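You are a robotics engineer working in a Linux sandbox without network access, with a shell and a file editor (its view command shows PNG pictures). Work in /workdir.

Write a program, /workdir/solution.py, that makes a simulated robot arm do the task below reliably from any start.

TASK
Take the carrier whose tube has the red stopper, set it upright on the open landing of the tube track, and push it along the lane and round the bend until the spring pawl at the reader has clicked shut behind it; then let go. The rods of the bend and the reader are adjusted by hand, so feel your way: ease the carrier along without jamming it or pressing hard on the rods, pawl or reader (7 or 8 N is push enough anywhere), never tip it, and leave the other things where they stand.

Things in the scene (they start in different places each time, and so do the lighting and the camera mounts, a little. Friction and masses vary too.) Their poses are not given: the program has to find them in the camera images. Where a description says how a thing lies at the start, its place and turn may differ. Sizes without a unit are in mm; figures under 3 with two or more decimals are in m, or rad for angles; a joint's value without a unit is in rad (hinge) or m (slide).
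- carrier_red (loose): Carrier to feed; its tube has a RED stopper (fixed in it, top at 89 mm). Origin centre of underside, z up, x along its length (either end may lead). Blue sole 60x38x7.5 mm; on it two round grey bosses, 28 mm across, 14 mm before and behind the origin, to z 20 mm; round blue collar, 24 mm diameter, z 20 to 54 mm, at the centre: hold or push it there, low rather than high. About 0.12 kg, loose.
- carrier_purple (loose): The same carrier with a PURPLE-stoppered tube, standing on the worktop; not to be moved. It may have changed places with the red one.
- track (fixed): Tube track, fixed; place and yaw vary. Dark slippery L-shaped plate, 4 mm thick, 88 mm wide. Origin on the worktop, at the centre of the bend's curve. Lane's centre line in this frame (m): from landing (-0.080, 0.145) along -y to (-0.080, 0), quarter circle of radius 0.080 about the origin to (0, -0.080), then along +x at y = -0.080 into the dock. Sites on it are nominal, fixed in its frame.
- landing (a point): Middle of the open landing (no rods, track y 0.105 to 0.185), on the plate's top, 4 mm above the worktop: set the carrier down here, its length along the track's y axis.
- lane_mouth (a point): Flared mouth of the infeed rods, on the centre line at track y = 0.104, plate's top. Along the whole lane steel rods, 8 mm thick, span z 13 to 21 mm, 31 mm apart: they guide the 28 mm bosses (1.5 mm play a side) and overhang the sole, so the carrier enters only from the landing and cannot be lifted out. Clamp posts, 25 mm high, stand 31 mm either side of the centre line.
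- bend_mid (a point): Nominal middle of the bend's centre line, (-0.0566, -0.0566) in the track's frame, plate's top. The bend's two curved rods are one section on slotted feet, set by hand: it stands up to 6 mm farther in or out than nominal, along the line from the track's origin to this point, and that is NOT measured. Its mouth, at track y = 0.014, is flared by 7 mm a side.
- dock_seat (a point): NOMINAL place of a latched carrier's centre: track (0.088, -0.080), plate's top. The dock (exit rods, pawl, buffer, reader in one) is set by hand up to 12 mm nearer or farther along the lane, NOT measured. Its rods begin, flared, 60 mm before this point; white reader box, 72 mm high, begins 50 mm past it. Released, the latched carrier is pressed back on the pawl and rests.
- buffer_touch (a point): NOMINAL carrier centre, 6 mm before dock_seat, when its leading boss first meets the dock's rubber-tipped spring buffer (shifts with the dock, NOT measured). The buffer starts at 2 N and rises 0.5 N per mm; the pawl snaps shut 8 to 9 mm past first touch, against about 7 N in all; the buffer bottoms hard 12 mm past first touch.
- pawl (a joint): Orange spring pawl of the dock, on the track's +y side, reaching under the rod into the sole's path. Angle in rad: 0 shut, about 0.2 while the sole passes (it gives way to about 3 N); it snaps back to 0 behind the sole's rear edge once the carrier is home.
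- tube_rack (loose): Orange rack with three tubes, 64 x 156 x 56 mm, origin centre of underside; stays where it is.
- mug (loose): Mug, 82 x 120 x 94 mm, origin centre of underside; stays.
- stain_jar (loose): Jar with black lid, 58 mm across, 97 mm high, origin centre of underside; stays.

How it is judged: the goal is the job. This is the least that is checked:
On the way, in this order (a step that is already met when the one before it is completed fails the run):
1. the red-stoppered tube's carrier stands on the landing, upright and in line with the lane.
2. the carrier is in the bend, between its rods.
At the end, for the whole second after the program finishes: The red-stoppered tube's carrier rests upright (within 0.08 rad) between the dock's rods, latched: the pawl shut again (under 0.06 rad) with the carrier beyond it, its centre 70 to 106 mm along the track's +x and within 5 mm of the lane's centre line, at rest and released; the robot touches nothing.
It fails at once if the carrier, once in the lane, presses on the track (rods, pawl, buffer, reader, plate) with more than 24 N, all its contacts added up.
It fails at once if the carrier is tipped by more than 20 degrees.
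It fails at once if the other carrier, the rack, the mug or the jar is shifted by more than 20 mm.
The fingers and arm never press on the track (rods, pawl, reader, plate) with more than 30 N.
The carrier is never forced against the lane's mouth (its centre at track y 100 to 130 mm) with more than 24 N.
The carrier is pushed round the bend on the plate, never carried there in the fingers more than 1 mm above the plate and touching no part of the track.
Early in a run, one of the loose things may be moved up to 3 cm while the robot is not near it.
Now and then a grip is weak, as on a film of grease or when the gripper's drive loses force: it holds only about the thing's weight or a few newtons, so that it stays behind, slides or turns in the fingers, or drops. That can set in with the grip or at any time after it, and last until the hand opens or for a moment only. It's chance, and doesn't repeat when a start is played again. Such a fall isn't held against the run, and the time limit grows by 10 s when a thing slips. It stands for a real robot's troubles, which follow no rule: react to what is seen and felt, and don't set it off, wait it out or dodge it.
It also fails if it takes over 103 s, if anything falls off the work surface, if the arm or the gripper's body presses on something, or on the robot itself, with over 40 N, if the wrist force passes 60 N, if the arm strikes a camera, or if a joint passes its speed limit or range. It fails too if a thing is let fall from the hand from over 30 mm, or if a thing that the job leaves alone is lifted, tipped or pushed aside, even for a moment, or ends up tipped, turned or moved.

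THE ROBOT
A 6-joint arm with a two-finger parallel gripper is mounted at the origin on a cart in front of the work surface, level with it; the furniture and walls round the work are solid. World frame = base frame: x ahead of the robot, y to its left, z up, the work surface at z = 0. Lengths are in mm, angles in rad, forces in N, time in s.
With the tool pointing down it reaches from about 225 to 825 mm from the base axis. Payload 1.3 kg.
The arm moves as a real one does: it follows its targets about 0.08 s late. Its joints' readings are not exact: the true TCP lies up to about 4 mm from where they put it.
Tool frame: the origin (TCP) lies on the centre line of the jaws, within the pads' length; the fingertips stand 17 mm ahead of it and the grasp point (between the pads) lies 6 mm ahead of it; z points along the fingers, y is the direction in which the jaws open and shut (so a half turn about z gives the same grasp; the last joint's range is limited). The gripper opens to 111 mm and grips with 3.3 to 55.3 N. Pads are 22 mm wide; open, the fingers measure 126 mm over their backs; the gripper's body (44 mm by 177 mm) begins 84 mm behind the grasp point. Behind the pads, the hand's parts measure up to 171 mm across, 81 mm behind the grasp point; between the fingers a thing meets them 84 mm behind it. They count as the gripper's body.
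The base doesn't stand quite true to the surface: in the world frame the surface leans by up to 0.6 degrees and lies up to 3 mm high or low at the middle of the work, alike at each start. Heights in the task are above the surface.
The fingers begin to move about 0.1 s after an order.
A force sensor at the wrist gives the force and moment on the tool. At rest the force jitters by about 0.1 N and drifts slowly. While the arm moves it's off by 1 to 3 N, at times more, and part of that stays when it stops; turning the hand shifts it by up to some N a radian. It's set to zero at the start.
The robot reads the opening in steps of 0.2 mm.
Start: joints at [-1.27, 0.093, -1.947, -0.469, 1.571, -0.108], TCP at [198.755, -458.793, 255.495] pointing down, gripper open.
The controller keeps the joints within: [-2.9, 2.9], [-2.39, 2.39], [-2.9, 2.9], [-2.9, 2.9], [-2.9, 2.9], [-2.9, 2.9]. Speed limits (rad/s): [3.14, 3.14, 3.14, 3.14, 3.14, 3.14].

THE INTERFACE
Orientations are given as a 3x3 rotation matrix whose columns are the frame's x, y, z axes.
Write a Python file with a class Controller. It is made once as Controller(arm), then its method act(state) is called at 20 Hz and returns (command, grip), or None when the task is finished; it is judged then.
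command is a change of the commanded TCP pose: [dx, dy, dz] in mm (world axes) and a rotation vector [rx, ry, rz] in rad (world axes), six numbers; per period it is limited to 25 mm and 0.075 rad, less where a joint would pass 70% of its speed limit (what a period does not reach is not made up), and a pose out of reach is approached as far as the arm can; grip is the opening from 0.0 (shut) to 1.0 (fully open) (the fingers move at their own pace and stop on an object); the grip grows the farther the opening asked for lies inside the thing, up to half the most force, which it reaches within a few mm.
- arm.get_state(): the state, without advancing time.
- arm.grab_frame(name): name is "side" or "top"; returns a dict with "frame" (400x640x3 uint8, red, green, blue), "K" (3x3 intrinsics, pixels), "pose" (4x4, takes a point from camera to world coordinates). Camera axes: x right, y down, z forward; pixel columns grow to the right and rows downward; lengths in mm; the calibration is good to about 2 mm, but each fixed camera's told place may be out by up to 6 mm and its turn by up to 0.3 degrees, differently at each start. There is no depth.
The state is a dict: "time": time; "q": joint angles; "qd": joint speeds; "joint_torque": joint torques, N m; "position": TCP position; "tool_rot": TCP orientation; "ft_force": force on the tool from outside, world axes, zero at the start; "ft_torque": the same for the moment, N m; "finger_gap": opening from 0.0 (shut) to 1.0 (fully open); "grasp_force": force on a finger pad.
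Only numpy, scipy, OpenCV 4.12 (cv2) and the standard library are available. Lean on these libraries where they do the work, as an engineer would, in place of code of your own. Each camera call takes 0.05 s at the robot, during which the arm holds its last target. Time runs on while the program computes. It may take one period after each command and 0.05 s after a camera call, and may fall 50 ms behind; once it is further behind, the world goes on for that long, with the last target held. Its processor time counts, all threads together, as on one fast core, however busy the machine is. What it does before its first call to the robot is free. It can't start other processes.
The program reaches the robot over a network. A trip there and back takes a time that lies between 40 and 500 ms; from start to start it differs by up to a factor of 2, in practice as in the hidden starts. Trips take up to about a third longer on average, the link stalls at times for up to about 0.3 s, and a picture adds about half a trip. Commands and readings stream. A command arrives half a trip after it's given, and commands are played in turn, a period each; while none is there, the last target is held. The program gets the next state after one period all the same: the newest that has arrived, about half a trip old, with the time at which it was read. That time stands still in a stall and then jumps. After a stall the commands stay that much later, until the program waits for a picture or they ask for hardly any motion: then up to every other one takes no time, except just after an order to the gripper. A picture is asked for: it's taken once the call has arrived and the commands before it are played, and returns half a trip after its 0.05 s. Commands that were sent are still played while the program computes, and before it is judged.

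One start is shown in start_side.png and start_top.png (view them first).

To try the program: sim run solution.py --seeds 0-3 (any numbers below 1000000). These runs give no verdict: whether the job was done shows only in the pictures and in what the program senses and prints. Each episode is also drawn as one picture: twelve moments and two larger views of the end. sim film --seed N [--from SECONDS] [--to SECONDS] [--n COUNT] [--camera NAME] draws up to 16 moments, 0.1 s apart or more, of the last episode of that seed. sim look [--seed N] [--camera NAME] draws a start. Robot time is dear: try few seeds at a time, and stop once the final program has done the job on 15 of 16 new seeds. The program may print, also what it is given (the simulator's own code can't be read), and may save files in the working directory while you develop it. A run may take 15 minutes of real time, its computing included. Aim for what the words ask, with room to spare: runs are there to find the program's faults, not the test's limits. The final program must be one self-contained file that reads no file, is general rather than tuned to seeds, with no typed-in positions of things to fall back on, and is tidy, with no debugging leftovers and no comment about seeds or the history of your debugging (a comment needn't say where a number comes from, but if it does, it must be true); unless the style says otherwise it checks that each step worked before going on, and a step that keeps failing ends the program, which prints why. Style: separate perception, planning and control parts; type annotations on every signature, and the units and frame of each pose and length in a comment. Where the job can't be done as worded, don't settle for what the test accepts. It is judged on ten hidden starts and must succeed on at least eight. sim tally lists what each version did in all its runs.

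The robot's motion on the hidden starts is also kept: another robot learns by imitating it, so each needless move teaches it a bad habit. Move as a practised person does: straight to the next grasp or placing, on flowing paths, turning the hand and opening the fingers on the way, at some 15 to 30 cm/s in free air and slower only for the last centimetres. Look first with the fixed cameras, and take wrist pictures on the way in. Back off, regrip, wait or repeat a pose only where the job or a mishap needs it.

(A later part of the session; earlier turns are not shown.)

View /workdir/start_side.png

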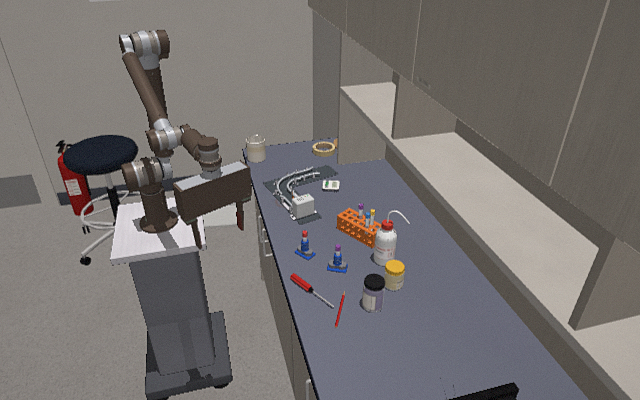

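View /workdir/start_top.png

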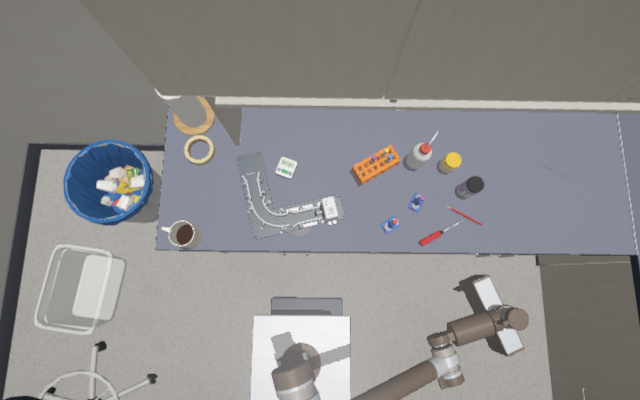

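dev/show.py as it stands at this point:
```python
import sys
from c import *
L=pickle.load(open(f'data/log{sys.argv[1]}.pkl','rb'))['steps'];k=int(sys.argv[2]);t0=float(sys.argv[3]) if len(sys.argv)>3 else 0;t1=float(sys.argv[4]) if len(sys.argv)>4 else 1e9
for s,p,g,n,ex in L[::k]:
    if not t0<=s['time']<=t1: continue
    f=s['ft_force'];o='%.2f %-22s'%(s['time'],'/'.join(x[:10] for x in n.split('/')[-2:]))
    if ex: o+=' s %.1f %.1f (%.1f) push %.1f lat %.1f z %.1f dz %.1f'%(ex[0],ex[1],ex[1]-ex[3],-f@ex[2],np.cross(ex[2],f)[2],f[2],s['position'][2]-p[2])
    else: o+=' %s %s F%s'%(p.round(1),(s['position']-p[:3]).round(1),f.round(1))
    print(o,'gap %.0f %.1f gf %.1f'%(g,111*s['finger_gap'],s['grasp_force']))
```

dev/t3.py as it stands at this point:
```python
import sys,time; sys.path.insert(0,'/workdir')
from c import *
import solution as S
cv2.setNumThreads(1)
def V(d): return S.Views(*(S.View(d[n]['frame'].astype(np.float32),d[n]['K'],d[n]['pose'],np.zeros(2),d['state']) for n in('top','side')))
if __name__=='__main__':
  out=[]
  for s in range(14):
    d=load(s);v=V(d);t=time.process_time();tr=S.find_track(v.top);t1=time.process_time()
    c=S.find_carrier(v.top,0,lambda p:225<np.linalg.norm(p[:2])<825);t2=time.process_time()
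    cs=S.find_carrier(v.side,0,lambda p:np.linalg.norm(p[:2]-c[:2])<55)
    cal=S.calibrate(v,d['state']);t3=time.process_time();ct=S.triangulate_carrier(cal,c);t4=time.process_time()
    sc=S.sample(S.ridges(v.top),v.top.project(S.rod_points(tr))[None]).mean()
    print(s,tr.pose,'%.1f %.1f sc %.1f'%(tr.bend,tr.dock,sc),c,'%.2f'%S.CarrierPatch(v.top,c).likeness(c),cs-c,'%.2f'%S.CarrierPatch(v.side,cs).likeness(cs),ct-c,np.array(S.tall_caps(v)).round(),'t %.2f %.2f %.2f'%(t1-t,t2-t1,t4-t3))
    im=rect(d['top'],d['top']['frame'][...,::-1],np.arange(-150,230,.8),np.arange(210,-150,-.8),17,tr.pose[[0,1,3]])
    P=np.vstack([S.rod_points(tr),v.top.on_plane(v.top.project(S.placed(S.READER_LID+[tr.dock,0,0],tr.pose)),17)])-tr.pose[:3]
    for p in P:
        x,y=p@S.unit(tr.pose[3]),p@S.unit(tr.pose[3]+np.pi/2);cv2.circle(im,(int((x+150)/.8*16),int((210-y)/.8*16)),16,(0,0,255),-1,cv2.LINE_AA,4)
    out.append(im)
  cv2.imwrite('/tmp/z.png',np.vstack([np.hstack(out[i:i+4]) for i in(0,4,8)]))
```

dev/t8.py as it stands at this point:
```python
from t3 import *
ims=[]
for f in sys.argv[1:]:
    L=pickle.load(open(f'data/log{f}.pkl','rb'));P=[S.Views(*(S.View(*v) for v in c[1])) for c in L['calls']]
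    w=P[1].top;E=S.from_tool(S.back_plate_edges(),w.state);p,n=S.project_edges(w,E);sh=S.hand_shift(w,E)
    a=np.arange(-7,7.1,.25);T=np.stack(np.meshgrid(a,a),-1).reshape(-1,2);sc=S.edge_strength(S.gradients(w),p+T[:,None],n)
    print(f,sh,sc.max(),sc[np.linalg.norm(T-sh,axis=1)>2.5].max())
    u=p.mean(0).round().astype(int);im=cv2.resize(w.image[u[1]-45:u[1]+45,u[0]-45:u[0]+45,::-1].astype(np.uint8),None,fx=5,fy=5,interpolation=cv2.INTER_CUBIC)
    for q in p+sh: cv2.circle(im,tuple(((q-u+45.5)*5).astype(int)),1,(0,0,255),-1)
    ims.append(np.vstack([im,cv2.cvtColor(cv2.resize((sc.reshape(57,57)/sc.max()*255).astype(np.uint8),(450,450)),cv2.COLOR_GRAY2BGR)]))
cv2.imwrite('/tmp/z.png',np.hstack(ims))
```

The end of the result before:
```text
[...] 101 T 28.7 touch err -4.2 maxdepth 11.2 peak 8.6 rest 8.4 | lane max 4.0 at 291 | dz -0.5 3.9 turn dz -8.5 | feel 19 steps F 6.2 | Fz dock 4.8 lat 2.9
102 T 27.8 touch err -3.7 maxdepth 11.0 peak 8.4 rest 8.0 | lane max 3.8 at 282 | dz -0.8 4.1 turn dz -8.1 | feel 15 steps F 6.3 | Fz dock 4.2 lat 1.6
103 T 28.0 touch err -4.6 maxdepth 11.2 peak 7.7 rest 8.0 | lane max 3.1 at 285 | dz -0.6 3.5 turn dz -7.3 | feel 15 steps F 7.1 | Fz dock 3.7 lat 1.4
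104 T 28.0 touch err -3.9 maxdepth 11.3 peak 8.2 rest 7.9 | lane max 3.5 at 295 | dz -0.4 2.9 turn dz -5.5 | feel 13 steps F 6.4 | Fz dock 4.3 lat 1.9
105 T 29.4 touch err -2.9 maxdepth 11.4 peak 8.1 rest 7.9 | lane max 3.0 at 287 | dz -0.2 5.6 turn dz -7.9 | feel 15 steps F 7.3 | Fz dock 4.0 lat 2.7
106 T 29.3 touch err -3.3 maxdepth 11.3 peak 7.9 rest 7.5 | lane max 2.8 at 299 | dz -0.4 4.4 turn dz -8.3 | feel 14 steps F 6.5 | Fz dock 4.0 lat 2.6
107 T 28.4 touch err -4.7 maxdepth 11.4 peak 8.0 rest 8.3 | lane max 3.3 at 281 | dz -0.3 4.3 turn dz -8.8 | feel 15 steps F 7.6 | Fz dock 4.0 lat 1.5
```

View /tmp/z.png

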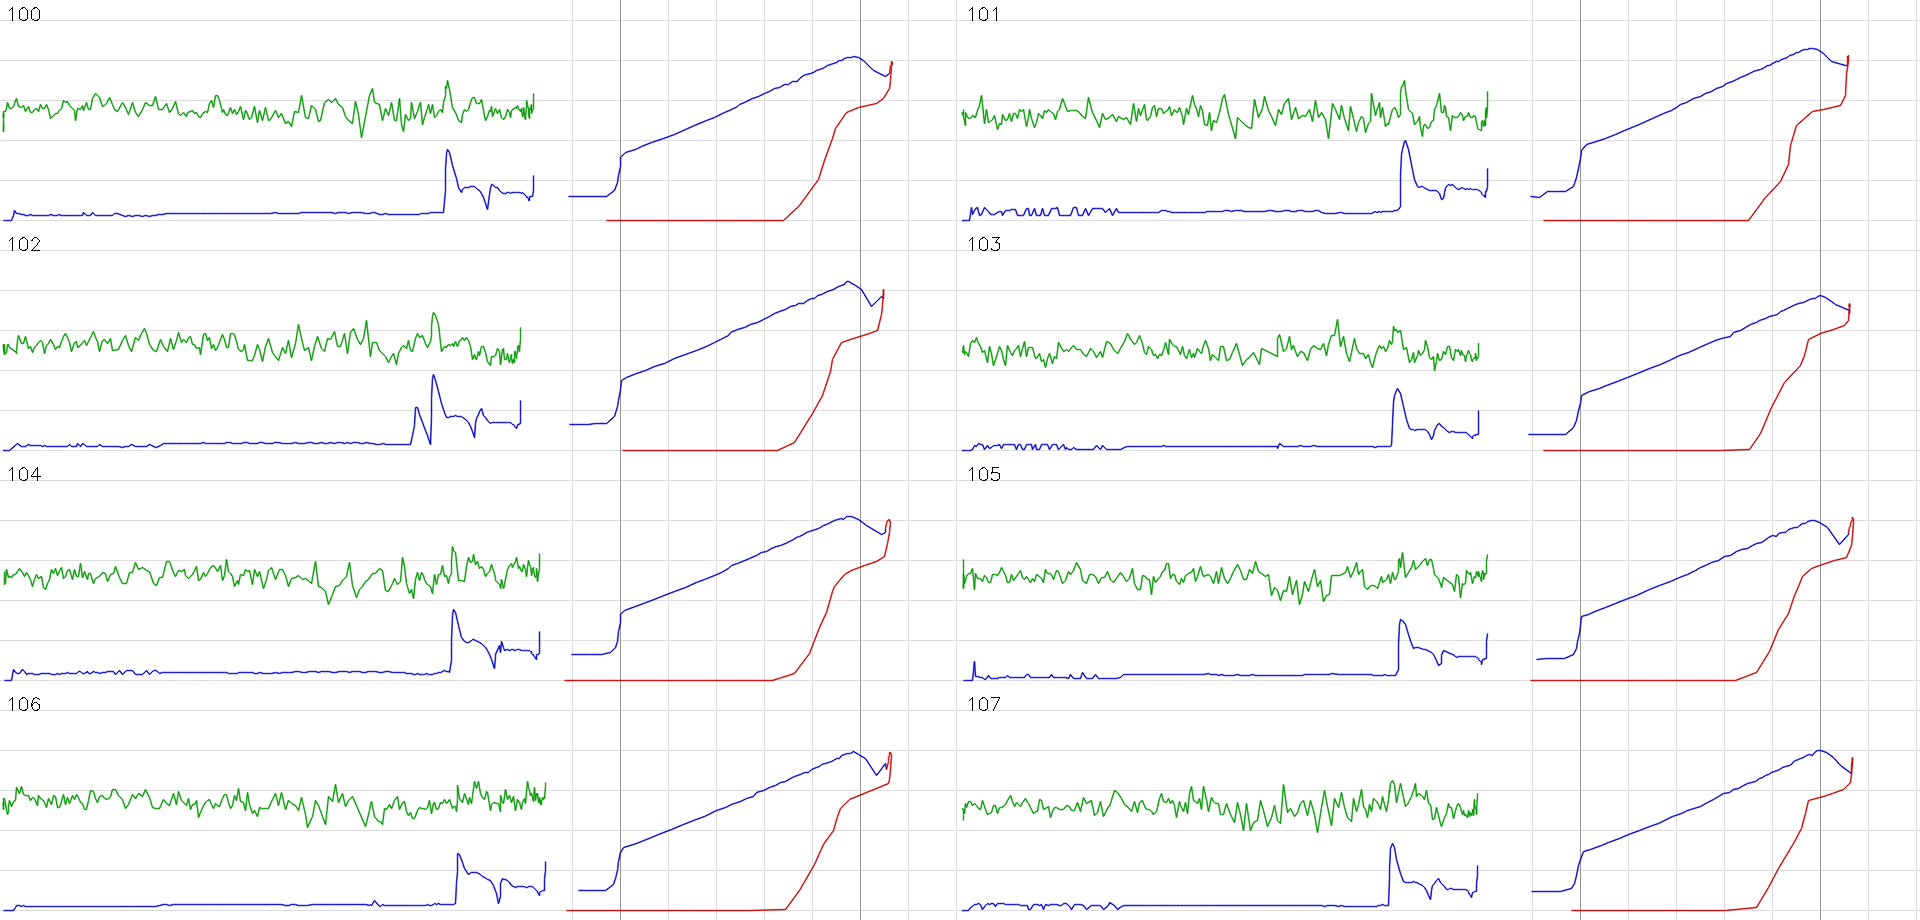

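```bash
cd /workdir/dev; python3 show.py 100 1 3.6 7.0; echo; python3 show.py 104 3 3.5 10; cd ..; sim film --seed 100 --from 3.8 --to 8.3 --n 12 --camera side
```

```text
3.60 grasp/follow           [ 423.1 -249.6   43.7    0.6] [-0.6 -1.6 31.1] F[-0.2  0.9  2. ] gap 46 46.0 gf 0.0
3.65 grasp/follow           [ 423.1 -249.6   40.2    0.6] [ 0.  -0.7 27.1] F[0.8 0.3 1.6] gap 46 46.0 gf 0.0
3.70 grasp/follow           [ 423.1 -249.6   38.1    0.6] [ 0.6  0.2 21.8] F[0.6 1.4 1.3] gap 46 46.0 gf 0.0
3.75 grasp/follow           [ 423.1 -249.6   37.1    0.6] [ 0.2  0.  15.9] F[0.3 1.6 0. ] gap 46 46.0 gf 0.0
3.78 grasp/follow           [ 423.1 -249.6   36.9    0.6] [ 0.3  0.4 12. ] F[ 0.4  0.8 -0. ] gap 46 46.0 gf 0.0
3.84 grasp/follow           [ 423.1 -249.6   36.9    0.6] [0.1 0.5 6.2] F[ 0.5  0.6 -0.3] gap 46 46.0 gf 0.0
3.90 grasp/hold             [ 423.1 -249.6   36.9    0.6] [0.1 0.6 2.7] F[-0.3  1.5  0.4] gap 0 46.0 gf 0.0
3.94 grasp/hold             [ 423.1 -249.6   36.9    0.6] [0.4 0.5 1.3] F[0.6 1.5 0.2] gap 0 46.0 gf 0.0
4.00 grasp/hold             [ 423.1 -249.6   36.9    0.6] [0.3 0.3 0.2] F[0.3 1.1 0.4] gap 0 46.0 gf 0.0
4.04 grasp/hold             [ 423.1 -249.6   36.9    0.6] [0.4 0.3 0.1] F[0.6 1.7 0.2] gap 0 46.0 gf 0.0
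4.10 grasp/hold             [ 423.1 -249.6   36.9    0.6] [0.5 0.2 0.2] F[0.7 1.5 0.3] gap 0 46.0 gf 0.0
4.15 grasp/hold             [ 423.1 -249.6   36.9    0.6] [0.5 0.1 0.2] F[0.3 1.4 0.7] gap 0 44.3 gf 0.0
4.20 grasp/hold             [ 423.1 -249.6   36.9    0.6] [0.4 0.2 0.2] F[0.6 1.4 0.5] gap 0 38.5 gf 0.0
4.25 grasp/hold             [ 423.1 -249.6   36.9    0.6] [0.4 0.2 0.2] F[0.4 1.1 0.5] gap 0 31.3 gf 0.0
4.29 grasp/hold             [ 423.1 -249.6   36.9    0.6] [0.3 0.4 0.1] F[-0.3  2.1  0.5] gap 0 25.0 gf 0.1
4.35 carry/follow           [ 423.1 -249.6   37.     0.6] [ 0.4  0.3 -0. ] F[0.7 1.5 1. ] gap 0 23.4 gf 27.6
4.40 carry/follow           [ 423.1 -249.6   37.9    0.6] [ 0.3  0.3 -0.9] F[0.5 1.  0.5] gap 0 23.4 gf 27.6
4.44 carry/follow           [ 423.1 -249.6   40.1    0.6] [ 0.3  0.3 -3.1] F[0.4 1.3 0.4] gap 0 23.4 gf 27.6
4.49 carry/follow           [ 423.1 -249.6   44.1    0.6] [ 0.3  0.3 -7.1] F[-0.   1.4  1.1] gap 0 23.4 gf 21.9
4.54 carry/follow           [ 423.1 -249.6   50.1    0.6] [  0.3   0.3 -13.1] F[0.2 1.3 1. ] gap 0 23.6 gf 13.6
4.60 carry/follow           [ 423.1 -249.6   57.9    0.6] [  0.3   0.3 -20.9] F[0.2 1.3 1. ] gap 0 23.6 gf 12.9
4.65 carry/follow           [ 423.1 -249.6   67.     0.6] [  0.3   0.4 -30. ] F[1.2 0.6 0.8] gap 0 23.6 gf 12.8
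4.70 carry/follow           [ 423.1 -249.6   76.9    0.6] [ -1.7   1.3 -39.7] F[ 0.3  0.8 -2.1] gap 0 23.6 gf 12.8
4.74 carry/follow           [ 423.1 -249.6   86.9    0.6] [ -3.1   2.3 -48. ] F[ 0.7  1.1 -2.8] gap 0 23.6 gf 12.8
4.80 carry/follow           [ 423.1 -249.6   96.9    0.6] [ -3.5   2.7 -51.1] F[ 0.8  1.5 -0.1] gap 0 23.6 gf 12.8
4.85 carry/follow           [ 423.1 -249.6  106.9    0.6] [ -4.3   3.4 -54. ] F[ 0.8  1.6 -0.1] gap 0 23.6 gf 12.8
4.90 carry/follow           [ 423.2 -249.3  116.8    0.6] [ -4.7   3.4 -55.3] F[ 0.7  1.3 -0.8] gap 0 22.9 gf 12.7
4.95 carry/follow           [ 423.5 -248.5  124.1    0.6] [ -4.5   2.1 -52.4] F[ 0.4  2.1 -0.7] gap 0 15.2 gf 12.7
5.00 carry/follow           [ 424.  -247.4  128.7    0.6] [ -4.8   0.8 -46.9] F[ 0.1  1.7 -1. ] gap 0 15.4 gf 12.8
5.04 carry/follow           [ 424.3 -246.7  130.9    0.6] [ -5.3   0.2 -41. ] F[ 0.4  0.8 -1.6] gap 0 15.4 gf 12.8
5.10 carry/follow           [ 424.3 -246.7  130.9    0.6] [ -5.1   0.1 -29.4] F[-0.1  0.8 -1.8] gap 0 10.1 gf 0.0
5.15 carry/hold             [ 424.3 -246.7  130.9    0.6] [ -4.1  -0.5 -19.1] F[0.8 1.1 1.4] gap 0 3.6 gf 0.0
5.20 carry/hold             [ 424.3 -246.7  130.9    0.6] [ -3.4  -0.7 -11.5] F[0.7 1.3 1. ] gap 0 1.2 gf 0.0
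5.24 carry/hold             [ 424.3 -246.7  130.9    0.6] [-3.2 -0.  -7.6] F[-0.1  0.9  1.2] gap 0 0.5 gf 0.0
5.30 carry/hold             [ 424.3 -246.7  130.9    0.6] [-2.8  1.  -5.1] F[0.3 0.9 0.7] gap 0 0.5 gf 0.0
5.34 carry/hold             [ 424.3 -246.7  130.9    0.6] [-2.7  1.1 -4.4] F[0.1 1.1 0.5] gap 0 0.5 gf 0.0
5.40 carry/hold             [ 424.3 -246.7  130.9    0.6] [-2.7  0.9 -4. ] F[ 0.   1.  -0.3] gap 0 0.5 gf 0.0
5.45 carry/hold             [ 424.3 -246.7  130.9    0.6] [-2.2  0.8 -3.4] F[0.7 1.1 0.3] gap 0 0.5 gf 0.0
5.49 carry/hold             [ 424.3 -246.7  130.9    0.6] [-1.8  0.6 -2.8] F[0.4 1.1 0.1] gap 0 0.5 gf 0.0
5.55 move/follow            [ 424.2 -247.   130.6    0.6] [-1.3  0.7 -1.8] F[0.2 1.2 0.2] gap 46 0.5 gf 0.0
5.60 move/follow            [ 423.8 -249.1  129.     0.6] [-0.5  2.7  0.2] F[0.3 0.6 0.2] gap 46 0.5 gf 0.0
5.65 move/follow            [ 422.9 -252.9  126.2    0.6] [0.6 6.4 3.4] F[0.3 1.1 0.4] gap 46 0.5 gf 0.0
5.70 move/follow            [ 422.1 -256.5  123.5    0.6] [1.5 9.9 6.4] F[0.4 1.  0.4] gap 46 0.5 gf 0.0
5.75 move/follow            [ 421.7 -258.3  122.2    0.6] [ 2.1 11.6  7.9] F[0.3 0.9 0.5] gap 46 0.5 gf 0.0
5.80 move/follow            [ 421.7 -258.5  122.     0.6] [ 2.2 11.9  8.2] F[0.2 1.  0.3] gap 46 2.2 gf 0.0
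5.85 look_at_ha/hold        [ 421.7 -258.5  122.     0.6] [ 2.5 10.7  8.3] F[0.4 2.2 1.1] gap 46 7.9 gf 0.0
5.90 look_at_ha/hold        [ 421.7 -258.5  122.     0.6] [2.5 6.7 7.2] F[2.  0.8 0.5] gap 46 15.2 gf 0.0
5.95 look_at_ha/hold        [ 421.7 -258.5  122.     0.6] [1.2 3.3 4.7] F[0.4 1.  0.8] gap 46 22.9 gf 0.0
6.00 grasp/follow           [ 421.7 -258.3  122.     0.6] [-0.2  0.5  2.8] F[0.6 1.1 0.3] gap 46 30.6 gf 0.0
6.56 grasp/follow           [ 421.5 -257.1  122.     0.6] [ 0.2 -1.1  0. ] F[0.4 0.8 0.7] gap 46 46.0 gf 0.0
6.61 grasp/follow           [ 421.2 -254.5  122.     0.6] [ 0.7 -3.4 -0. ] F[0.6 0.8 0.9] gap 46 46.0 gf 0.0
6.65 grasp/follow           [ 420.8 -251.1  122.     0.6] [ 1.4 -6.3 -0. ] F[0.6 1.1 0.6] gap 46 46.0 gf 0.0
6.70 grasp/follow           [ 420.5 -248.1  122.     0.6] [ 2.1 -8.8 -0. ] F[1.1 1.1 0.5] gap 46 46.0 gf 0.0
6.76 grasp/follow           [ 420.3 -246.4  121.6    0.6] [  2.5 -10.5   0.4] F[0.3 0.7 0.1] gap 46 46.0 gf 0.0
6.81 grasp/follow           [ 420.2 -245.9  120.4    0.6] [  2.8 -11.1   1.8] F[-0.   0.6 -0. ] gap 46 46.0 gf 0.0
6.86 grasp/follow           [ 420.2 -245.9  118.     0.6] [  2.9 -10.3   4.2] F[1.3 0.8 1.2] gap 46 46.0 gf 0.0
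6.91 grasp/follow           [ 420.2 -245.9  114.2    0.6] [ 1.6 -7.5  6.8] F[-0.3  1.5  0. ] gap 46 46.0 gf 0.0
6.96 grasp/follow           [ 420.2 -245.9  108.9    0.6] [ 0.7 -4.5 11.1] F[0.3 1.  0.2] gap 46 46.0 gf 0.0

3.53 grasp/follow           [ 552.1 -282.5   48.2   -0.1] [ 3.4 -1.9 33. ] F[ 1.1  1.4 -1.7] gap 46 46.0 gf 0.0
3.67 grasp/follow           [ 552.1 -282.5   36.4   -0.1] [ 3.5 -2.  23.7] F[ 1.  0. -0.] gap 46 46.0 gf 0.0
3.83 grasp/follow           [ 552.1 -282.5   34.7   -0.1] [ 2.5 -1.3  7.4] F[0.6 0.7 0.2] gap 46 46.0 gf 0.0
3.98 grasp/hold             [ 552.1 -282.5   34.7   -0.1] [ 1.3 -0.7  1. ] F[-0.1  0.4 -0.1] gap 0 46.0 gf 0.0
4.13 grasp/hold             [ 552.1 -282.5   34.7   -0.1] [ 0.9 -0.4  0.7] F[-0.5  0.4  0. ] gap 0 40.7 gf 0.0
4.28 carry/follow           [ 552.1 -282.5   34.8   -0.1] [0.6 0.  0.3] F[0.3 0.3 0.5] gap 0 23.4 gf 27.6
4.42 carry/follow           [ 552.1 -282.5   42.    -0.1] [ 0.5 -0.2 -6.8] F[-0.1  0.1  0.5] gap 0 23.4 gf 27.6
4.58 carry/follow           [ 552.1 -282.5   64.8   -0.1] [  0.1  -0.1 -29.7] F[ 1.9 -0.6  0.5] gap 0 23.4 gf 27.6
4.72 carry/follow           [ 552.1 -282.5   94.7   -0.1] [ -4.    2.5 -50.2] F[-0.3  1.6 -3.1] gap 0 23.4 gf 27.6
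4.88 carry/follow           [ 552.4 -280.8  124.3   -0.1] [ -5.5   1.6 -52.6] F[-1.3  1.2 -2.3] gap 0 23.4 gf 27.6
5.03 carry/follow           [ 556.2 -262.9  144.7   -0.1] [ -8.7 -16.7 -42.5] F[ 1.  -0.2 -2.3] gap 0 23.4 gf 27.6
5.17 carry/follow           [ 564.2 -225.6  149.7   -0.1] [-17.6 -52.8 -20.8] F[-0.8  0.9 -1.2] gap 0 23.4 gf 27.6
5.33 carry/follow           [ 572.9 -184.6  149.7   -0.1] [-16.4 -67.2  -4.4] F[-2.  -2.3 -2.1] gap 0 23.4 gf 27.6
5.48 carry/follow           [ 581.7 -143.5  149.7   -0. ] [-13.2 -58.6  -3.2] F[ 0.4  1.1 -2.9] gap 0 23.4 gf 27.6
5.63 carry/follow           [ 590.4 -102.4  149.7    0. ] [-13.  -58.5  -3.1] F[ 0.6  0.2 -1.4] gap 0 23.4 gf 27.6
5.78 carry/follow           [599.2 -61.3 149.7   0. ] [-13.6 -61.1  -3.2] F[ 0.1  0.9 -1.9] gap 0 23.4 gf 27.6
5.93 carry/follow           [607.9 -20.2 149.7   0.1] [-14.7 -57.1  -3.2] F[-0.2  1.8 -1.6] gap 0 23.4 gf 27.6
6.08 carry/follow           [616.7  20.8 149.7   0.1] [-15.7 -59.5  -0.2] F[ 1.1 -0.1 -2.3] gap 0 23.4 gf 27.6
6.23 carry/follow           [625.4  61.9 149.7   0.1] [-15.5 -57.5   0.3] F[-1.5  1.  -3.1] gap 0 23.4 gf 27.6
6.38 carry/follow           [634.2 103.  146.    0.2] [-15.4 -57.7   4.1] F[ 1.4 -0.4 -0.7] gap 0 23.4 gf 27.6
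6.53 carry/follow           [642.9 143.8 130.9   0.2] [-15.5 -60.   18.5] F[-0.9  0.  -0.3] gap 0 23.4 gf 27.6
6.67 carry/follow           [649.3 173.9 108.7   0.2] [-13.1 -49.3  31.4] F[-1.9  1.3 -0.1] gap 0 23.4 gf 27.6
6.83 carry/follow           [651.2 182.6  87.4   0.2] [ -8.4 -20.5  31.7] F[ 0.4  0.9 -1.6] gap 0 23.4 gf 27.6
6.97 carry/follow           [651.2 182.7  75.4   0.2] [-4.8 -2.  21.1] F[ 0.2  2.  -1.2] gap 0 23.4 gf 27.6
7.13 carry/follow           [651.2 182.7  73.7   0.2] [-1.  -0.6  6.3] F[-0.3  0.3 -1.9] gap 0 23.6 gf 17.4
7.28 look_at_ha/hold        [651.2 182.7  73.7   0.2] [ 0.3 -0.2  1.5] F[-0.5  0.4 -2. ] gap 0 23.4 gf 27.7
7.83 move/follow            [651.3 183.   72.3   0.2] [ 0.4 -0.4  1.8] F[-0.3  0.4 -1.5] gap 0 23.4 gf 27.6
7.98 move/follow            [651.5 184.2  65.5   0.2] [ 0.5 -1.6  8.4] F[-0.   0.1 -1. ] gap 0 23.4 gf 27.7
8.14 move/follow            [651.9 185.6  56.8   0.2] [ 0.5 -1.9 12.5] F[-0.3  0.3 -0.6] gap 0 23.4 gf 27.6
8.28 move/follow            [652.  186.3  53.1   0.2] [ 0.5 -1.1  8.1] F[-0.6  0.7 -0.9] gap 0 23.4 gf 27.6
8.43 set_down/feel_down     [652.  186.3  52.3   0.2] [-0.2 -0.1  1.4] F[ 0.   0.2 -1.8] gap 0 23.4 gf 27.6
8.58 set_down/feel_down     [652.  186.3  50.5   0.2] [0.2 0.1 2.5] F[-0.4  0.1 -1. ] gap 0 23.4 gf 27.6
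8.73 set_down/feel_down     [652.  186.3  48.7   0.2] [0.3 0.1 3. ] F[-0.3  0.5 -1.2] gap 0 23.4 gf 27.6
8.89 set_down/feel_down     [652.  186.3  46.9   0.2] [-0.   0.1  2.5] F[-0.   0.6 -1.2] gap 0 23.4 gf 27.6
9.03 set_down/feel_down     [652.  186.3  51.9   0.2] [ 0.7  0.3 -3. ] F[-0.8  0.4  1.2] gap 0 23.4 gf 27.7
9.18 open_to/hold           [652.  186.3  51.9   0.2] [ 1.5  0.5 -3. ] F[-0.3  0.   3.3] gap 46 23.4 gf 27.7
9.33 feed/turn_into_        s -4.0 0.0 (-357.2) push 0.2 lat -1.1 z 0.7 dz -5.3 gap 46 27.7 gf 0.0
9.48 feed/turn_into_        s -4.0 -8.1 (-365.2) push -0.6 lat -0.2 z 0.2 dz -2.3 gap 47 44.3 gf 0.0
9.63 feed/turn_into_        s -4.0 -9.1 (-366.3) push -0.3 lat 0.0 z 0.3 dz -2.1 gap 55 46.0 gf 0.0
9.78 feed/turn_into_        s -4.0 -10.7 (-367.8) push 1.0 lat -1.4 z 0.7 dz -1.8 gap 67 48.4 gf 0.0
9.93 feed/turn_into_        s -4.0 -10.9 (-368.0) push 0.2 lat 0.5 z 0.1 dz -2.0 gap 81 56.8 gf 0.0
picture: /workdir/pics/part_3_100.png
```

```bash
cd /workdir; sed -i 's/^FIRM_GRIP = 10.0 .*/FIRM_GRIP = 20.0                # N on a pad; a sound grip has half the greatest force/' solution.py; cd dev; python3 - <<'E'
from t3 import *
for f in (0,1,7,9,10,12,13,100,101,102,103,104,105,106,107):
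    L=pickle.load(open(f'data/log{f}.pkl','rb'));v=L['calls'][0][1];V0=S.Views(*(S.View(*x) for x in v));caps=S.tall_caps(V0)
    X=max(S.hand_solids(x[0])[0][:,0].max() for x in L['steps'])
    d=min([np.linalg.norm(np.maximum(abs(((c-x[0]['position'])@x[0]['tool_rot'])[:2])-S.BODY_HALF,0)) for c in caps for x in L['steps'] if x[0]['position'][2]<110]+[999])
    q=np.array([x[0]['q'] for x in L['steps']])
    print(f,'hand max x %.0f cap dist %.0f'%(X,d),len(caps),'q6',q[:,5].min().round(2),q[:,5].max().round(2),'q3',q[:,2].min().round(2))
E
sed -n '425,900p' ../solution.py
```

View /workdir/pics/part_3_100.png

```text
0 hand max x 700 cap dist 312 1 q6 -0.57 1.5 q3 -2.4
1 hand max x 665 cap dist 172 1 q6 -0.59 1.4 q3 -2.4
7 hand max x 696 cap dist 160 1 q6 -0.74 1.71 q3 -2.37
9 hand max x 687 cap dist 188 1 q6 -0.51 1.48 q3 -2.35
10 hand max x 656 cap dist 130 1 q6 -1.38 1.31 q3 -2.44
12 hand max x 691 cap dist 86 1 q6 -0.38 1.56 q3 -2.42
13 hand max x 689 cap dist 65 1 q6 -0.41 1.57 q3 -2.41
100 hand max x 658 cap dist 234 1 q6 -1.26 1.39 q3 -2.45
101 hand max x 672 cap dist 119 1 q6 -1.34 1.3 q3 -2.41
102 hand max x 663 cap dist 234 1 q6 -0.68 1.33 q3 -2.41
103 hand max x 660 cap dist 109 1 q6 -0.78 1.33 q3 -2.45
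104 hand max x 705 cap dist 121 1 q6 -0.43 1.55 q3 -2.35
105 hand max x 690 cap dist 51 1 q6 -1.24 1.57 q3 -2.36
106 hand max x 668 cap dist 147 1 q6 -0.58 1.44 q3 -2.42
107 hand max x 674 cap dist 294 1 q6 -1.23 1.41 q3 -2.4
    """
    best = (MIN_LIKENESS - 0.15, None)
    for stopper in view.on_plane(red_blobs(view, 5, 90), ground + STOPPER_MIDDLE):
        if wanted(stopper):
            poses = [np.array([*stopper[:2], ground, yaw]) for yaw in np.arange(8) * np.pi / 8]
            patch = CarrierPatch(view, poses[0], blockers)
            best = max([best] + [(patch.likeness(pose), pose) for pose in poses], key=lambda b: b[0])
    if best[1] is None:
        return None
    patch = CarrierPatch(view, best[1], blockers)
    pose = fit_carrier([patch], best[1], FIXED_HEIGHT)
    return pose if patch.likeness(pose) > MIN_LIKENESS else None


def triangulate_carrier(views: Views, seen: Array) -> Array:
    """Carrier pose from both calibrated views; `seen` is its pose in the uncalibrated top view."""
    pixel = views.top._replace(shift=np.zeros(2)).project(seen[:3])
    poses = [np.append(views.top.on_plane(pixel, z), seen[3]) for z in np.arange(-12, 12.1, 2)]
    guess = max(poses, key=CarrierPatch(views.side, poses[len(poses) // 2]).likeness)
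    return fit_carrier([CarrierPatch(view, guess) for view in views], guess, (0.0, 0.0, 0.01))


def carrier_move(before: View, after: View, pose: Array) -> Optional[Array]:
    """How the carrier at `pose` has moved (mm, rad) between two side views; None if it is gone."""
    hand = hand_solids(after.state)
    then, now = CarrierPatch(before, pose, hand), CarrierPatch(after, pose, hand)
    old, new = fit_carrier([then], pose, FIXED_HEIGHT), fit_carrier([now], pose, FIXED_HEIGHT)
    if same_pose(old, new) and now.likeness(new) > then.likeness(old) - 0.12:
        return np.zeros(4)
    new = find_carrier(after, pose[2], lambda point: distance(point, pose) < 55, hand)
    if new is None:
        return None
    if same_pose(old, new):
        return np.zeros(4)
    return np.array([*(new - old)[:2], 0.0, wrap_half_turn(new[3] - old[3])])


def same_pose(one: Array, other: Array) -> bool:
    """Whether two carrier poses agree as well as two fits to the same scene do."""
    return distance(one, other) < 3.0 and abs(wrap_half_turn(one[3] - other[3])) < 0.15


def held_carrier(side: View, expected: Array) -> Optional[Array]:
    """Pose of the carrier in the hand, which may have slid down from the `expected` pose."""
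    hand = hand_solids(side.state)
    poses = [expected - [0, 0, slide, 0] for slide in np.arange(-9, 64, 3)]
    guess = max(poses, key=lambda pose: CarrierPatch(side, pose, hand).likeness(pose))
    patch = CarrierPatch(side, guess, hand)
    guess = max((guess + [0, 0, 0, turn] for turn in np.arange(-4, 4) * np.pi / 8), key=patch.likeness)
    pose = fit_carrier([patch], guess, (0.05, 0.05, 0.0))
    return pose if patch.likeness(pose) > MIN_LIKENESS else None


def tall_caps(views: Views) -> list[Array]:
    """World points (mm) of red bottle caps, which stand high enough to meet the hand's body."""
    caps, heights = [], np.arange(105.0, 200.0, 2.0)
    for pixel in red_blobs(views.top, 45, 200):
        column = np.array([views.top.on_plane(pixel, z) for z in heights])
        for other in red_blobs(views.side, 60, 400):
            miss = np.linalg.norm(views.side.project(column) - other, axis=1)
            if miss.min() < 6:
                caps.append(column[miss.argmin()])
    return caps


# ========================================================================== planning

TIP_HEIGHT = 25.5       # mm, fingertips above the carrier's underside: just over the bosses
HOVER_HEIGHT = 122.0    # mm, TCP above the carrier's underside: fingertips over the stopper
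CARRY_HEIGHT = 115.0    # mm, carrier's underside above the worktop: over all that is on the way
LANDING_HOVER = 35.0    # mm, carrier's underside above the landing while it is looked at
SAG = 6.0               # mm that the TCP may dip as the arm's joints reverse
HANG = TIP_HEIGHT + FINGERTIP           # mm from the TCP down to the carrier's underside
MAX_SLIDE = STOPPER_TOP - TIP_HEIGHT    # mm that the carrier can slide and still be held
GRASP_GAP, PUSH_GAP = 46.0, 34.0        # mm between the pads
TRAVEL_SPEED, LIFT_SPEED, LOWER_SPEED = 280.0, 200.0, 150.0   # mm/s
TURN_SPEED = 1.3        # rad/s
RAMP = 0.4              # s to get up to speed


class Leg(NamedTuple):
    """A straight piece of motion with soft ends; legs that overlap in time add up to a curve."""
    change: Array       # of the hand's pose
    start: float        # s
    duration: float     # s

    @property
    def end(self) -> float:
        """Time (s) at which the leg is done."""
        return self.start + self.duration

    def share(self, time: float) -> float:
        """Part of the change that is done at `time` (s)."""
        ramp = min(RAMP, self.duration / 2)
        t = min(max(time - self.start, 0.0), self.duration)
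        nearest = min(t, self.duration - t)              # s from the nearer end
        ramping = min(nearest, ramp)
        done = (nearest - ramping / 2 - ramp / (2 * np.pi) * np.sin(np.pi * ramping / ramp))
        done /= self.duration - ramp
        return done if t <= self.duration / 2 else 1 - done

    def time_of(self, share: float) -> float:
        """Time (s) at which `share` of the change is done."""
        times = np.linspace(self.start, self.end, 60)
        return float(np.interp(share, [self.share(t) for t in times], times))


def leg(change: Sequence[float], speed: float, start: float = 0.0) -> Leg:
    """The leg for a change of pose at no more than `speed` (mm/s), beginning at `start` (s)."""
    cruise = max(np.linalg.norm(change[:3]) / speed, abs(change[3]) / TURN_SPEED, 0.02)
    return Leg(np.asarray(change, float), start, cruise + RAMP if cruise > RAMP else 2 * np.sqrt(RAMP * cruise))


def arch(start: Array, goal: Array, top: float, straight_up: float) -> list[Leg]:
    """Legs between two hand poses by way of world height `top` (mm).

    The first `straight_up` mm are vertical, and the way down begins 130 mm short of the goal.
    """
    rise = max(top - start[2], 0.0)
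    up = leg([0, 0, rise, 0], LIFT_SPEED)
    over = leg((goal - start) * [1, 1, 0, 1], TRAVEL_SPEED,
               up.time_of(straight_up / rise) if rise > 1 else 0.0)
    down = leg([0, 0, goal[2] - start[2] - rise, 0], LOWER_SPEED,
               max(over.time_of(1 - 130 / max(distance(start, goal), 130)), up.end))
    return [up, over, down._replace(duration=max(down.duration, over.end - down.start))]


def landing_yaw(track: Track) -> float:
    """Hand yaw (rad) over the landing: jaws across the lane, the last joint near mid-range.

    Held that way the hand's long body keeps clear of whatever stands behind the landing.
    """
    landing = seen_landing(track)
    bearing = np.arctan2(landing[1], landing[0])
    return bearing + wrap_half_turn(track.pose[3] + np.pi / 2 - bearing)


def grasp_yaw(carrier: Array, caps: Sequence[Array], between: float) -> float:
    """Hand yaw (rad) near `between` (rad) with the jaws across the carrier.

    The collar is round, so the hand is turned from there as far as tall things demand.
    """
    def clearance(yaw: float) -> float:
        axes = np.array([unit(yaw), unit(yaw + np.pi / 2)])
        gaps = [np.linalg.norm(np.maximum(abs(axes @ (cap - carrier[:3])) - BODY_HALF, 0)) for cap in caps]
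        return min(gaps + [32.0])                        # mm from a cap's axis that are enough

    across = between + wrap_half_turn(carrier[3] - between)
    return max((across + turn for turn in sorted(np.arange(-8, 9) * 0.1, key=abs)), key=clearance)


class Site(NamedTuple):
    """A place where the top camera has been compared with the arm."""
    seen: Array     # mm, world point according to the camera
    error: Array    # mm, to be added to get the same point according to the arm


class Lane:
    """The way of the carrier's centre from the landing to the dock, in the world frame."""

    def __init__(self, track: Track, landing: Site, pick: Site) -> None:
        """The camera's error is taken to change evenly between the two sites."""
        self.stations = np.arange(-40.0, NOMINAL_TOUCH + 80.0)       # mm
        self.touch = NOMINAL_TOUCH + track.dock                      # mm, station
        xy, heading = centre_line(self.stations)
        in_bend = np.interp(self.stations, [BEND_START - 20, BEND_START + 5, BEND_END + 14,
                                            BEND_END + 48 + track.dock], [0, 1, 1, 0])
        xy = xy + np.outer(in_bend * track.bend, OUTWARD)
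        xy = ndimage.uniform_filter1d(xy, int(3 * BOSS_OFFSET), axis=0, mode="nearest")
        seen = placed(np.column_stack([xy, np.full(len(xy), PLATE_TOP)]), track.pose)
        span = (pick.seen - landing.seen)[:2]
        share = np.clip((seen - landing.seen)[:, :2] @ span / (span @ span), 0, 1)[:, None]
        self.points = seen + (1 - share) * landing.error + share * pick.error
        self.turns = ndimage.uniform_filter1d(heading + np.pi / 2, int(2 * BOSS_OFFSET), mode="nearest")
        self.start_heading = track.pose[3] - np.pi / 2               # rad
        self.start_yaw = landing_yaw(track) - np.pi / 2              # rad, hand in line with the lane

    def ahead(self, station: float) -> Array:
        """World direction of the lane at `station` (mm)."""
        return unit(self.start_heading + np.interp(station, self.stations, self.turns))

    def hand_pose(self, station: float, gap: float) -> Array:
        """Hand pose that puts the rear pad against the collar of a carrier at `station` (mm)."""
        centre = np.array([np.interp(station, self.stations, axis) for axis in self.points.T])
        height = HANG + np.interp(station, [-4, 8], [SAG, 0])
        tcp = centre + self.ahead(station) * (gap / 2 - COLLAR_RADIUS) + [0, 0, height]
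        return np.append(tcp, self.start_yaw + np.interp(station, self.stations, self.turns))

    def station_of(self, state: State, near: float) -> float:
        """Station (mm) that the rear pad has reached, given a station `near` (mm) to it."""
        for _ in range(2):
            tcp = self.hand_pose(near, state["finger_gap"] * MAX_GAP)[:3]
            near += float((state["position"] - tcp) @ self.ahead(near))
        return near

    @staticmethod
    def gap(station: float) -> float:
        """Opening (mm) at `station` (mm): wide at first, so the hand is ahead of the carrier."""
        return float(np.interp(station, [0, 100], [MAX_GAP, PUSH_GAP]))

    def speed(self, station: float) -> float:
        """Pushing speed (mm/s) at `station` (mm): less where the carrier enters a pair of rods."""
        marks = [55, 75, BEND_START - 45, BEND_START - 25, BEND_START + 10, BEND_START + 30,
                 BEND_END - 25, BEND_END, self.touch - 22, self.touch - 8]
        return float(np.interp(station, marks, [28, 45, 45, 28, 28, 45, 45, 25, 25, 8]))


# =========================================================================== control

ATTEMPTS = 4
TOUCH_FORCE, BUMP_FORCE, JAM_FORCE = 2.5, 7.0, 8.0       # N
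COLLAR_GAPS = (21.5, 27.0)      # mm between the pads when they hold the collar
FIRM_GRIP = 20.0                # N on a pad; a sound grip has half the greatest force
NEAR_PICK = 130.0               # mm; from so near, a slipping carrier is put back
EMPTY_GAP = 7.0                 # mm; with less the pads hold nothing


class Hand:
    """The commanded pose and opening, the newest readings, and the basic motions."""

    def __init__(self) -> None:
        self.pose = START_POSE.copy()    # commanded
        self.opening = MAX_GAP           # mm, commanded
        self.state: State = {}

    @property
    def gap(self) -> float:
        """Measured opening (mm)."""
        return self.state["finger_gap"] * MAX_GAP

    @property
    def position(self) -> Array:
        """Measured TCP position (mm, world)."""
        return np.asarray(self.state["position"])

    @property
    def force(self) -> Array:
        """Measured force on the tool (N, world)."""
        return np.asarray(self.state["ft_force"])

    @property
    def firm(self) -> bool:
        """Whether the fingers grip with their proper force."""
        return self.state["grasp_force"] > FIRM_GRIP

    @property
    def push(self) -> float:
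        """Force (N) on the one pad that pushes; the gripper reports the mean of its two pads."""
        return 2 * self.state["grasp_force"]

    def command(self, pose: Array) -> Command:
        """One period's command toward a hand pose, within what the arm accepts."""
        step = pose - self.pose
        step = step / max(1.0, np.linalg.norm(step[:3]) / 24.0, abs(step[3]) / 0.072)
        self.pose = self.pose + step
        return np.array([*step[:3], 0.0, 0.0, step[3]]), self.opening / MAX_GAP

    def hold(self, seconds: float, until: Callable[[], bool] = lambda: False) -> Steps:
        """Keep still for `seconds` or until a condition is met; returns whether it was."""
        for _ in range(round(seconds / PERIOD)):
            if until():
                return True
            yield self.command(self.pose)
        return until()

    def follow(self, legs: Sequence[Leg], stop: Callable[[], bool] = lambda: False) -> Steps:
        """Run through `legs`, braking if `stop` comes true; returns whether all went well."""
        origin, time, rate = self.pose.copy(), 0.0, 1.0
        while time < max(piece.end for piece in legs) and rate > 0:
            if rate < 1 or stop():
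                rate -= 0.25
            time += rate * PERIOD
            yield self.command(origin + sum(piece.change * piece.share(time) for piece in legs))
        return rate == 1

    def move(self, pose: Array, speed: float, stop: Callable[[], bool] = lambda: False) -> Steps:
        """Go straight to a hand pose at `speed` (mm/s); returns whether it was not stopped."""
        return (yield from self.follow([leg(pose - self.pose, speed)], stop))

    def feel_down(self, lowest: float, rest_force: Array) -> Steps:
        """Sink until something is felt or to world height `lowest` (mm); returns whether felt.

        The target only creeps once it is well ahead of the newest reading, which bounds the
        force when the link is late.
        """
        while (self.force - rest_force)[2] < TOUCH_FORCE:
            if self.position[2] < lowest:
                return False
            lead = self.position[2] - self.pose[2]
            yield self.command(self.pose - [0, 0, np.clip(3.5 - lead, 0.1, 0.6), 0])
        yield self.command(np.array([*self.pose[:2], self.position[2] + SAG / 2, self.pose[3]]))
        return True

    def open_to(self, gap: float) -> Steps:
        """Open the fingers toward `gap` (mm) and wait until they are clear of the collar."""
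        self.opening = gap
        if not (yield from self.hold(2.0, lambda: self.gap > COLLAR_GAPS[1])):
            raise TaskError("the fingers do not open")


class Pusher:
    """Pushes the carrier from the landing into the dock with the inside of one finger."""
    START = -4.0            # mm, station of the pad before it meets the collar
    TOUCH_WINDOW = 12.0     # mm either side of where the buffer is expected
    LATCH_DEPTH = 10.4      # mm past first touch: the pawl's 8 to 9, and the give of arm and carrier
    LATCH_FORCE = 9.5       # N, at most

    def __init__(self, hand: Hand, lane: Lane) -> None:
        self.hand, self.lane = hand, lane
        self.station = self.START        # mm, commanded
        self.trim = np.zeros(4)          # added to the hand's pose to ease a jam or a rub
        self.rest_force = hand.force     # N, world

    @property
    def reached(self) -> float:
        """Measured station (mm) of the pushing pad."""
        return self.lane.station_of(self.hand.state, self.station)

    def advance(self, speed: float) -> Command:
        """One period's command along the lane at `speed` (mm/s)."""
        self.station += speed * PERIOD
        self.hand.opening = self.lane.gap(self.station)
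        return self.hand.command(self.lane.hand_pose(self.station, self.hand.opening) + self.trim)

    def feed(self) -> Steps:
        """From the carrier set down on the landing to the hand lifted off the latched carrier."""
        yield from self.turn_into_lane()
        touch = yield from self.push_to_buffer()
        for attempt in range(ATTEMPTS):
            yield from self.press_home(touch + self.LATCH_DEPTH + attempt, self.LATCH_FORCE + attempt / 2)
            if (yield from self.ease_off(touch)):
                yield from self.let_go(touch + 2)
                return
            print("The pawl has not caught the carrier.")
        yield from self.let_go(touch - 5)
        raise TaskError(f"the pawl did not shut in {ATTEMPTS} attempts")

    def turn_into_lane(self) -> Steps:
        """Turn the opening hand round the collar until one finger stands just behind it."""
        hand = self.hand
        origin = hand.pose.copy()
        change = self.lane.hand_pose(self.station, MAX_GAP) - origin
        turn = leg(change * [0, 0, 0, 1], LOWER_SPEED)
        duration = max(turn.duration, 1.4)               # s
        shift = Leg(change * [1, 1, 0, 0], 0.1 * duration, 0.7 * duration)
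        legs = (turn, shift, leg(change * [0, 0, 1, 0], LOWER_SPEED))
        for time in np.arange(PERIOD, duration + PERIOD, PERIOD):
            hand.opening = GRASP_GAP + (MAX_GAP - GRASP_GAP) * shift.share(time + 0.1)
            yield hand.command(origin + sum(piece.change * piece.share(time) for piece in legs))

    def push_to_buffer(self) -> Steps:
        """Push along the lane until the buffer is felt; returns that station (mm)."""
        hand, lane = self.hand, self.lane
        self.rest_force = hand.force
        speed, jams, drags = 0.0, 0, []
        while True:
            reached, felt = self.reached, hand.force - self.rest_force
            if reached < lane.touch - self.TOUCH_WINDOW:
                drags = drags[-14:] + [hand.push]
            elif hand.push > np.median(drags) + 1.3:
                return reached
            elif reached > lane.touch + self.TOUCH_WINDOW:
                raise TaskError("the buffer is not to be felt in the dock")
            load = max(hand.push, np.linalg.norm(felt[:2]) - 2)      # N; the wrist is noisy in motion
            if load > JAM_FORCE or felt[2] > 2 * JAM_FORCE:
                jams, speed = jams + 1, 0.0
                if jams == ATTEMPTS:
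                    raise TaskError("the carrier keeps jamming in the lane")
                yield from self.unjam(reached, felt)
                continue
            if felt[2] > 3.5 + hand.push / 2:            # a fingertip rubs on a boss
                self.trim[2] = min(self.trim[2] + 0.2, 8.0)
            limit = np.interp(load, [3.0, 6.0], [lane.speed(self.station), 5.0])
            lag_limit = np.interp(self.station - reached, [16.0, 24.0], [limit, 2.0])
            speed = min(speed + 6, lag_limit)
            yield self.advance(speed)

    def unjam(self, reached: float, felt: Array) -> Steps:
        """Draw back from station `reached` (mm) and give way sideways to the force `felt` (N)."""
        print("The carrier jams; easing off.")
        across = np.cross([0, 0, 1], self.lane.ahead(self.station))
        self.trim[:3] += 2.0 * np.sign(felt @ across) * across
        while self.station > reached - 6:
            yield self.advance(-40.0)
        yield from self.hand.hold(0.8, lambda: self.hand.push < 1)

    def press_home(self, station: float, most: float) -> Steps:
        """Press against the buffer as far as `station` (mm), with at most `most` (N)."""
        while self.reached < station and self.hand.push < most:
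            if self.station > station + 15:
                raise TaskError("the hand is held back in the dock")
            yield self.advance(np.interp(station - self.reached, [3.0, 7.0], [3.5, 8.0]))
        yield from self.hand.hold(0.15)

    def ease_off(self, touch: float) -> Steps:
        """Draw back toward `touch`, the buffer's station (mm); returns whether the pawl holds.

        Unlatched, the carrier follows the finger and passes on the buffer's force, less friction.
        """
        while (depth := self.reached - touch) > 2.5:
            if self.hand.push < 0.8 * BUFFER_RATE * (depth - 2.5):
                return True
            if self.station < touch - 10:
                raise TaskError("the hand is held back in the dock")
            yield self.advance(-16.0 if self.station > touch + 1 else -2.0)
        return False

    def let_go(self, station: float) -> Steps:
        """Open the fingers about the carrier, with the pad drawn back to `station` (mm), and rise."""
        hand = self.hand
        hand.opening = GRASP_GAP
        aside = self.lane.hand_pose(station, PUSH_GAP) + self.trim - hand.pose
        yield from hand.follow([leg(aside, LOWER_SPEED),
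                                leg([0, 0, HOVER_HEIGHT - hand.pose[2], 0], LOWER_SPEED, 0.15)])
        if not (yield from hand.hold(1.0, lambda: hand.position[2] > HOVER_HEIGHT - 5 and hand.push < 0.5)):
            raise TaskError("the hand does not come clear of the carrier")


class Controller:
    """Runs the job as one sequence of steps, one command per call."""

    def __init__(self, arm: Any) -> None:
        self.arm = arm
        self.hand = Hand()
        self.steps = self.job()

    def act(self, state: State) -> Optional[Command]:
        """The next command, or None when the job is done or given up."""
        self.hand.state = state
        try:
            return next(self.steps, None)
        except TaskError as error:
            print(f"Giving up: {error}.")
            return None

    def job(self) -> Steps:
        """The whole task."""
        first = take_pictures(self.arm)
        track = find_track(first.top)
        lane = yield from self.bring_to_landing(track, first)
        yield from Pusher(self.hand, lane).feed()
        print("The carrier is latched.")

    def look_at_hand(self) -> Steps:
        """Let the arm settle and return views that are calibrated on the hand."""
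        yield from self.hand.hold(0.15)
        views = take_pictures(self.arm)
        self.hand.state = views.side.state
        return calibrate(views)

    def look_afresh(self) -> Steps:
        """Draw the hand back from over the worktop and return the views."""
        hand = self.hand
        hand.opening = GRASP_GAP
        back = np.array([*hand.pose[:2] * 300 / np.linalg.norm(hand.pose[:2]), 200.0, hand.pose[3]])
        yield from hand.follow(arch(hand.pose, back, back[2], max(HOVER_HEIGHT - hand.pose[2], 0)))
        yield from hand.hold(0.15)
        return take_pictures(self.arm)

    def bring_to_landing(self, track: Track, first: Views) -> Steps:
        """Pick the carrier and stand it on the landing, starting over if it slips.

        Returns the lane as calibrated on the way.
        """
        views, pick = first, None
        for _ in range(ATTEMPTS):
            seen = find_carrier(views.top, 0.0, lambda point: 225 < np.linalg.norm(point[:2]) < 825)
            if seen is None:
                raise TaskError("no upright carrier with a red stopper is to be seen")
            caps = tall_caps(views)
            site, carrier = yield from self.hover_over(seen, views, caps, landing_yaw(track))
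            pick = pick or site
            if carrier is not None and (yield from self.grasp(carrier, caps)):
                goal = np.append(seen_landing(track) + pick.error, landing_yaw(track))
                if (yield from self.carry(carrier, goal)):
                    landing = yield from self.set_down(track, first)
```

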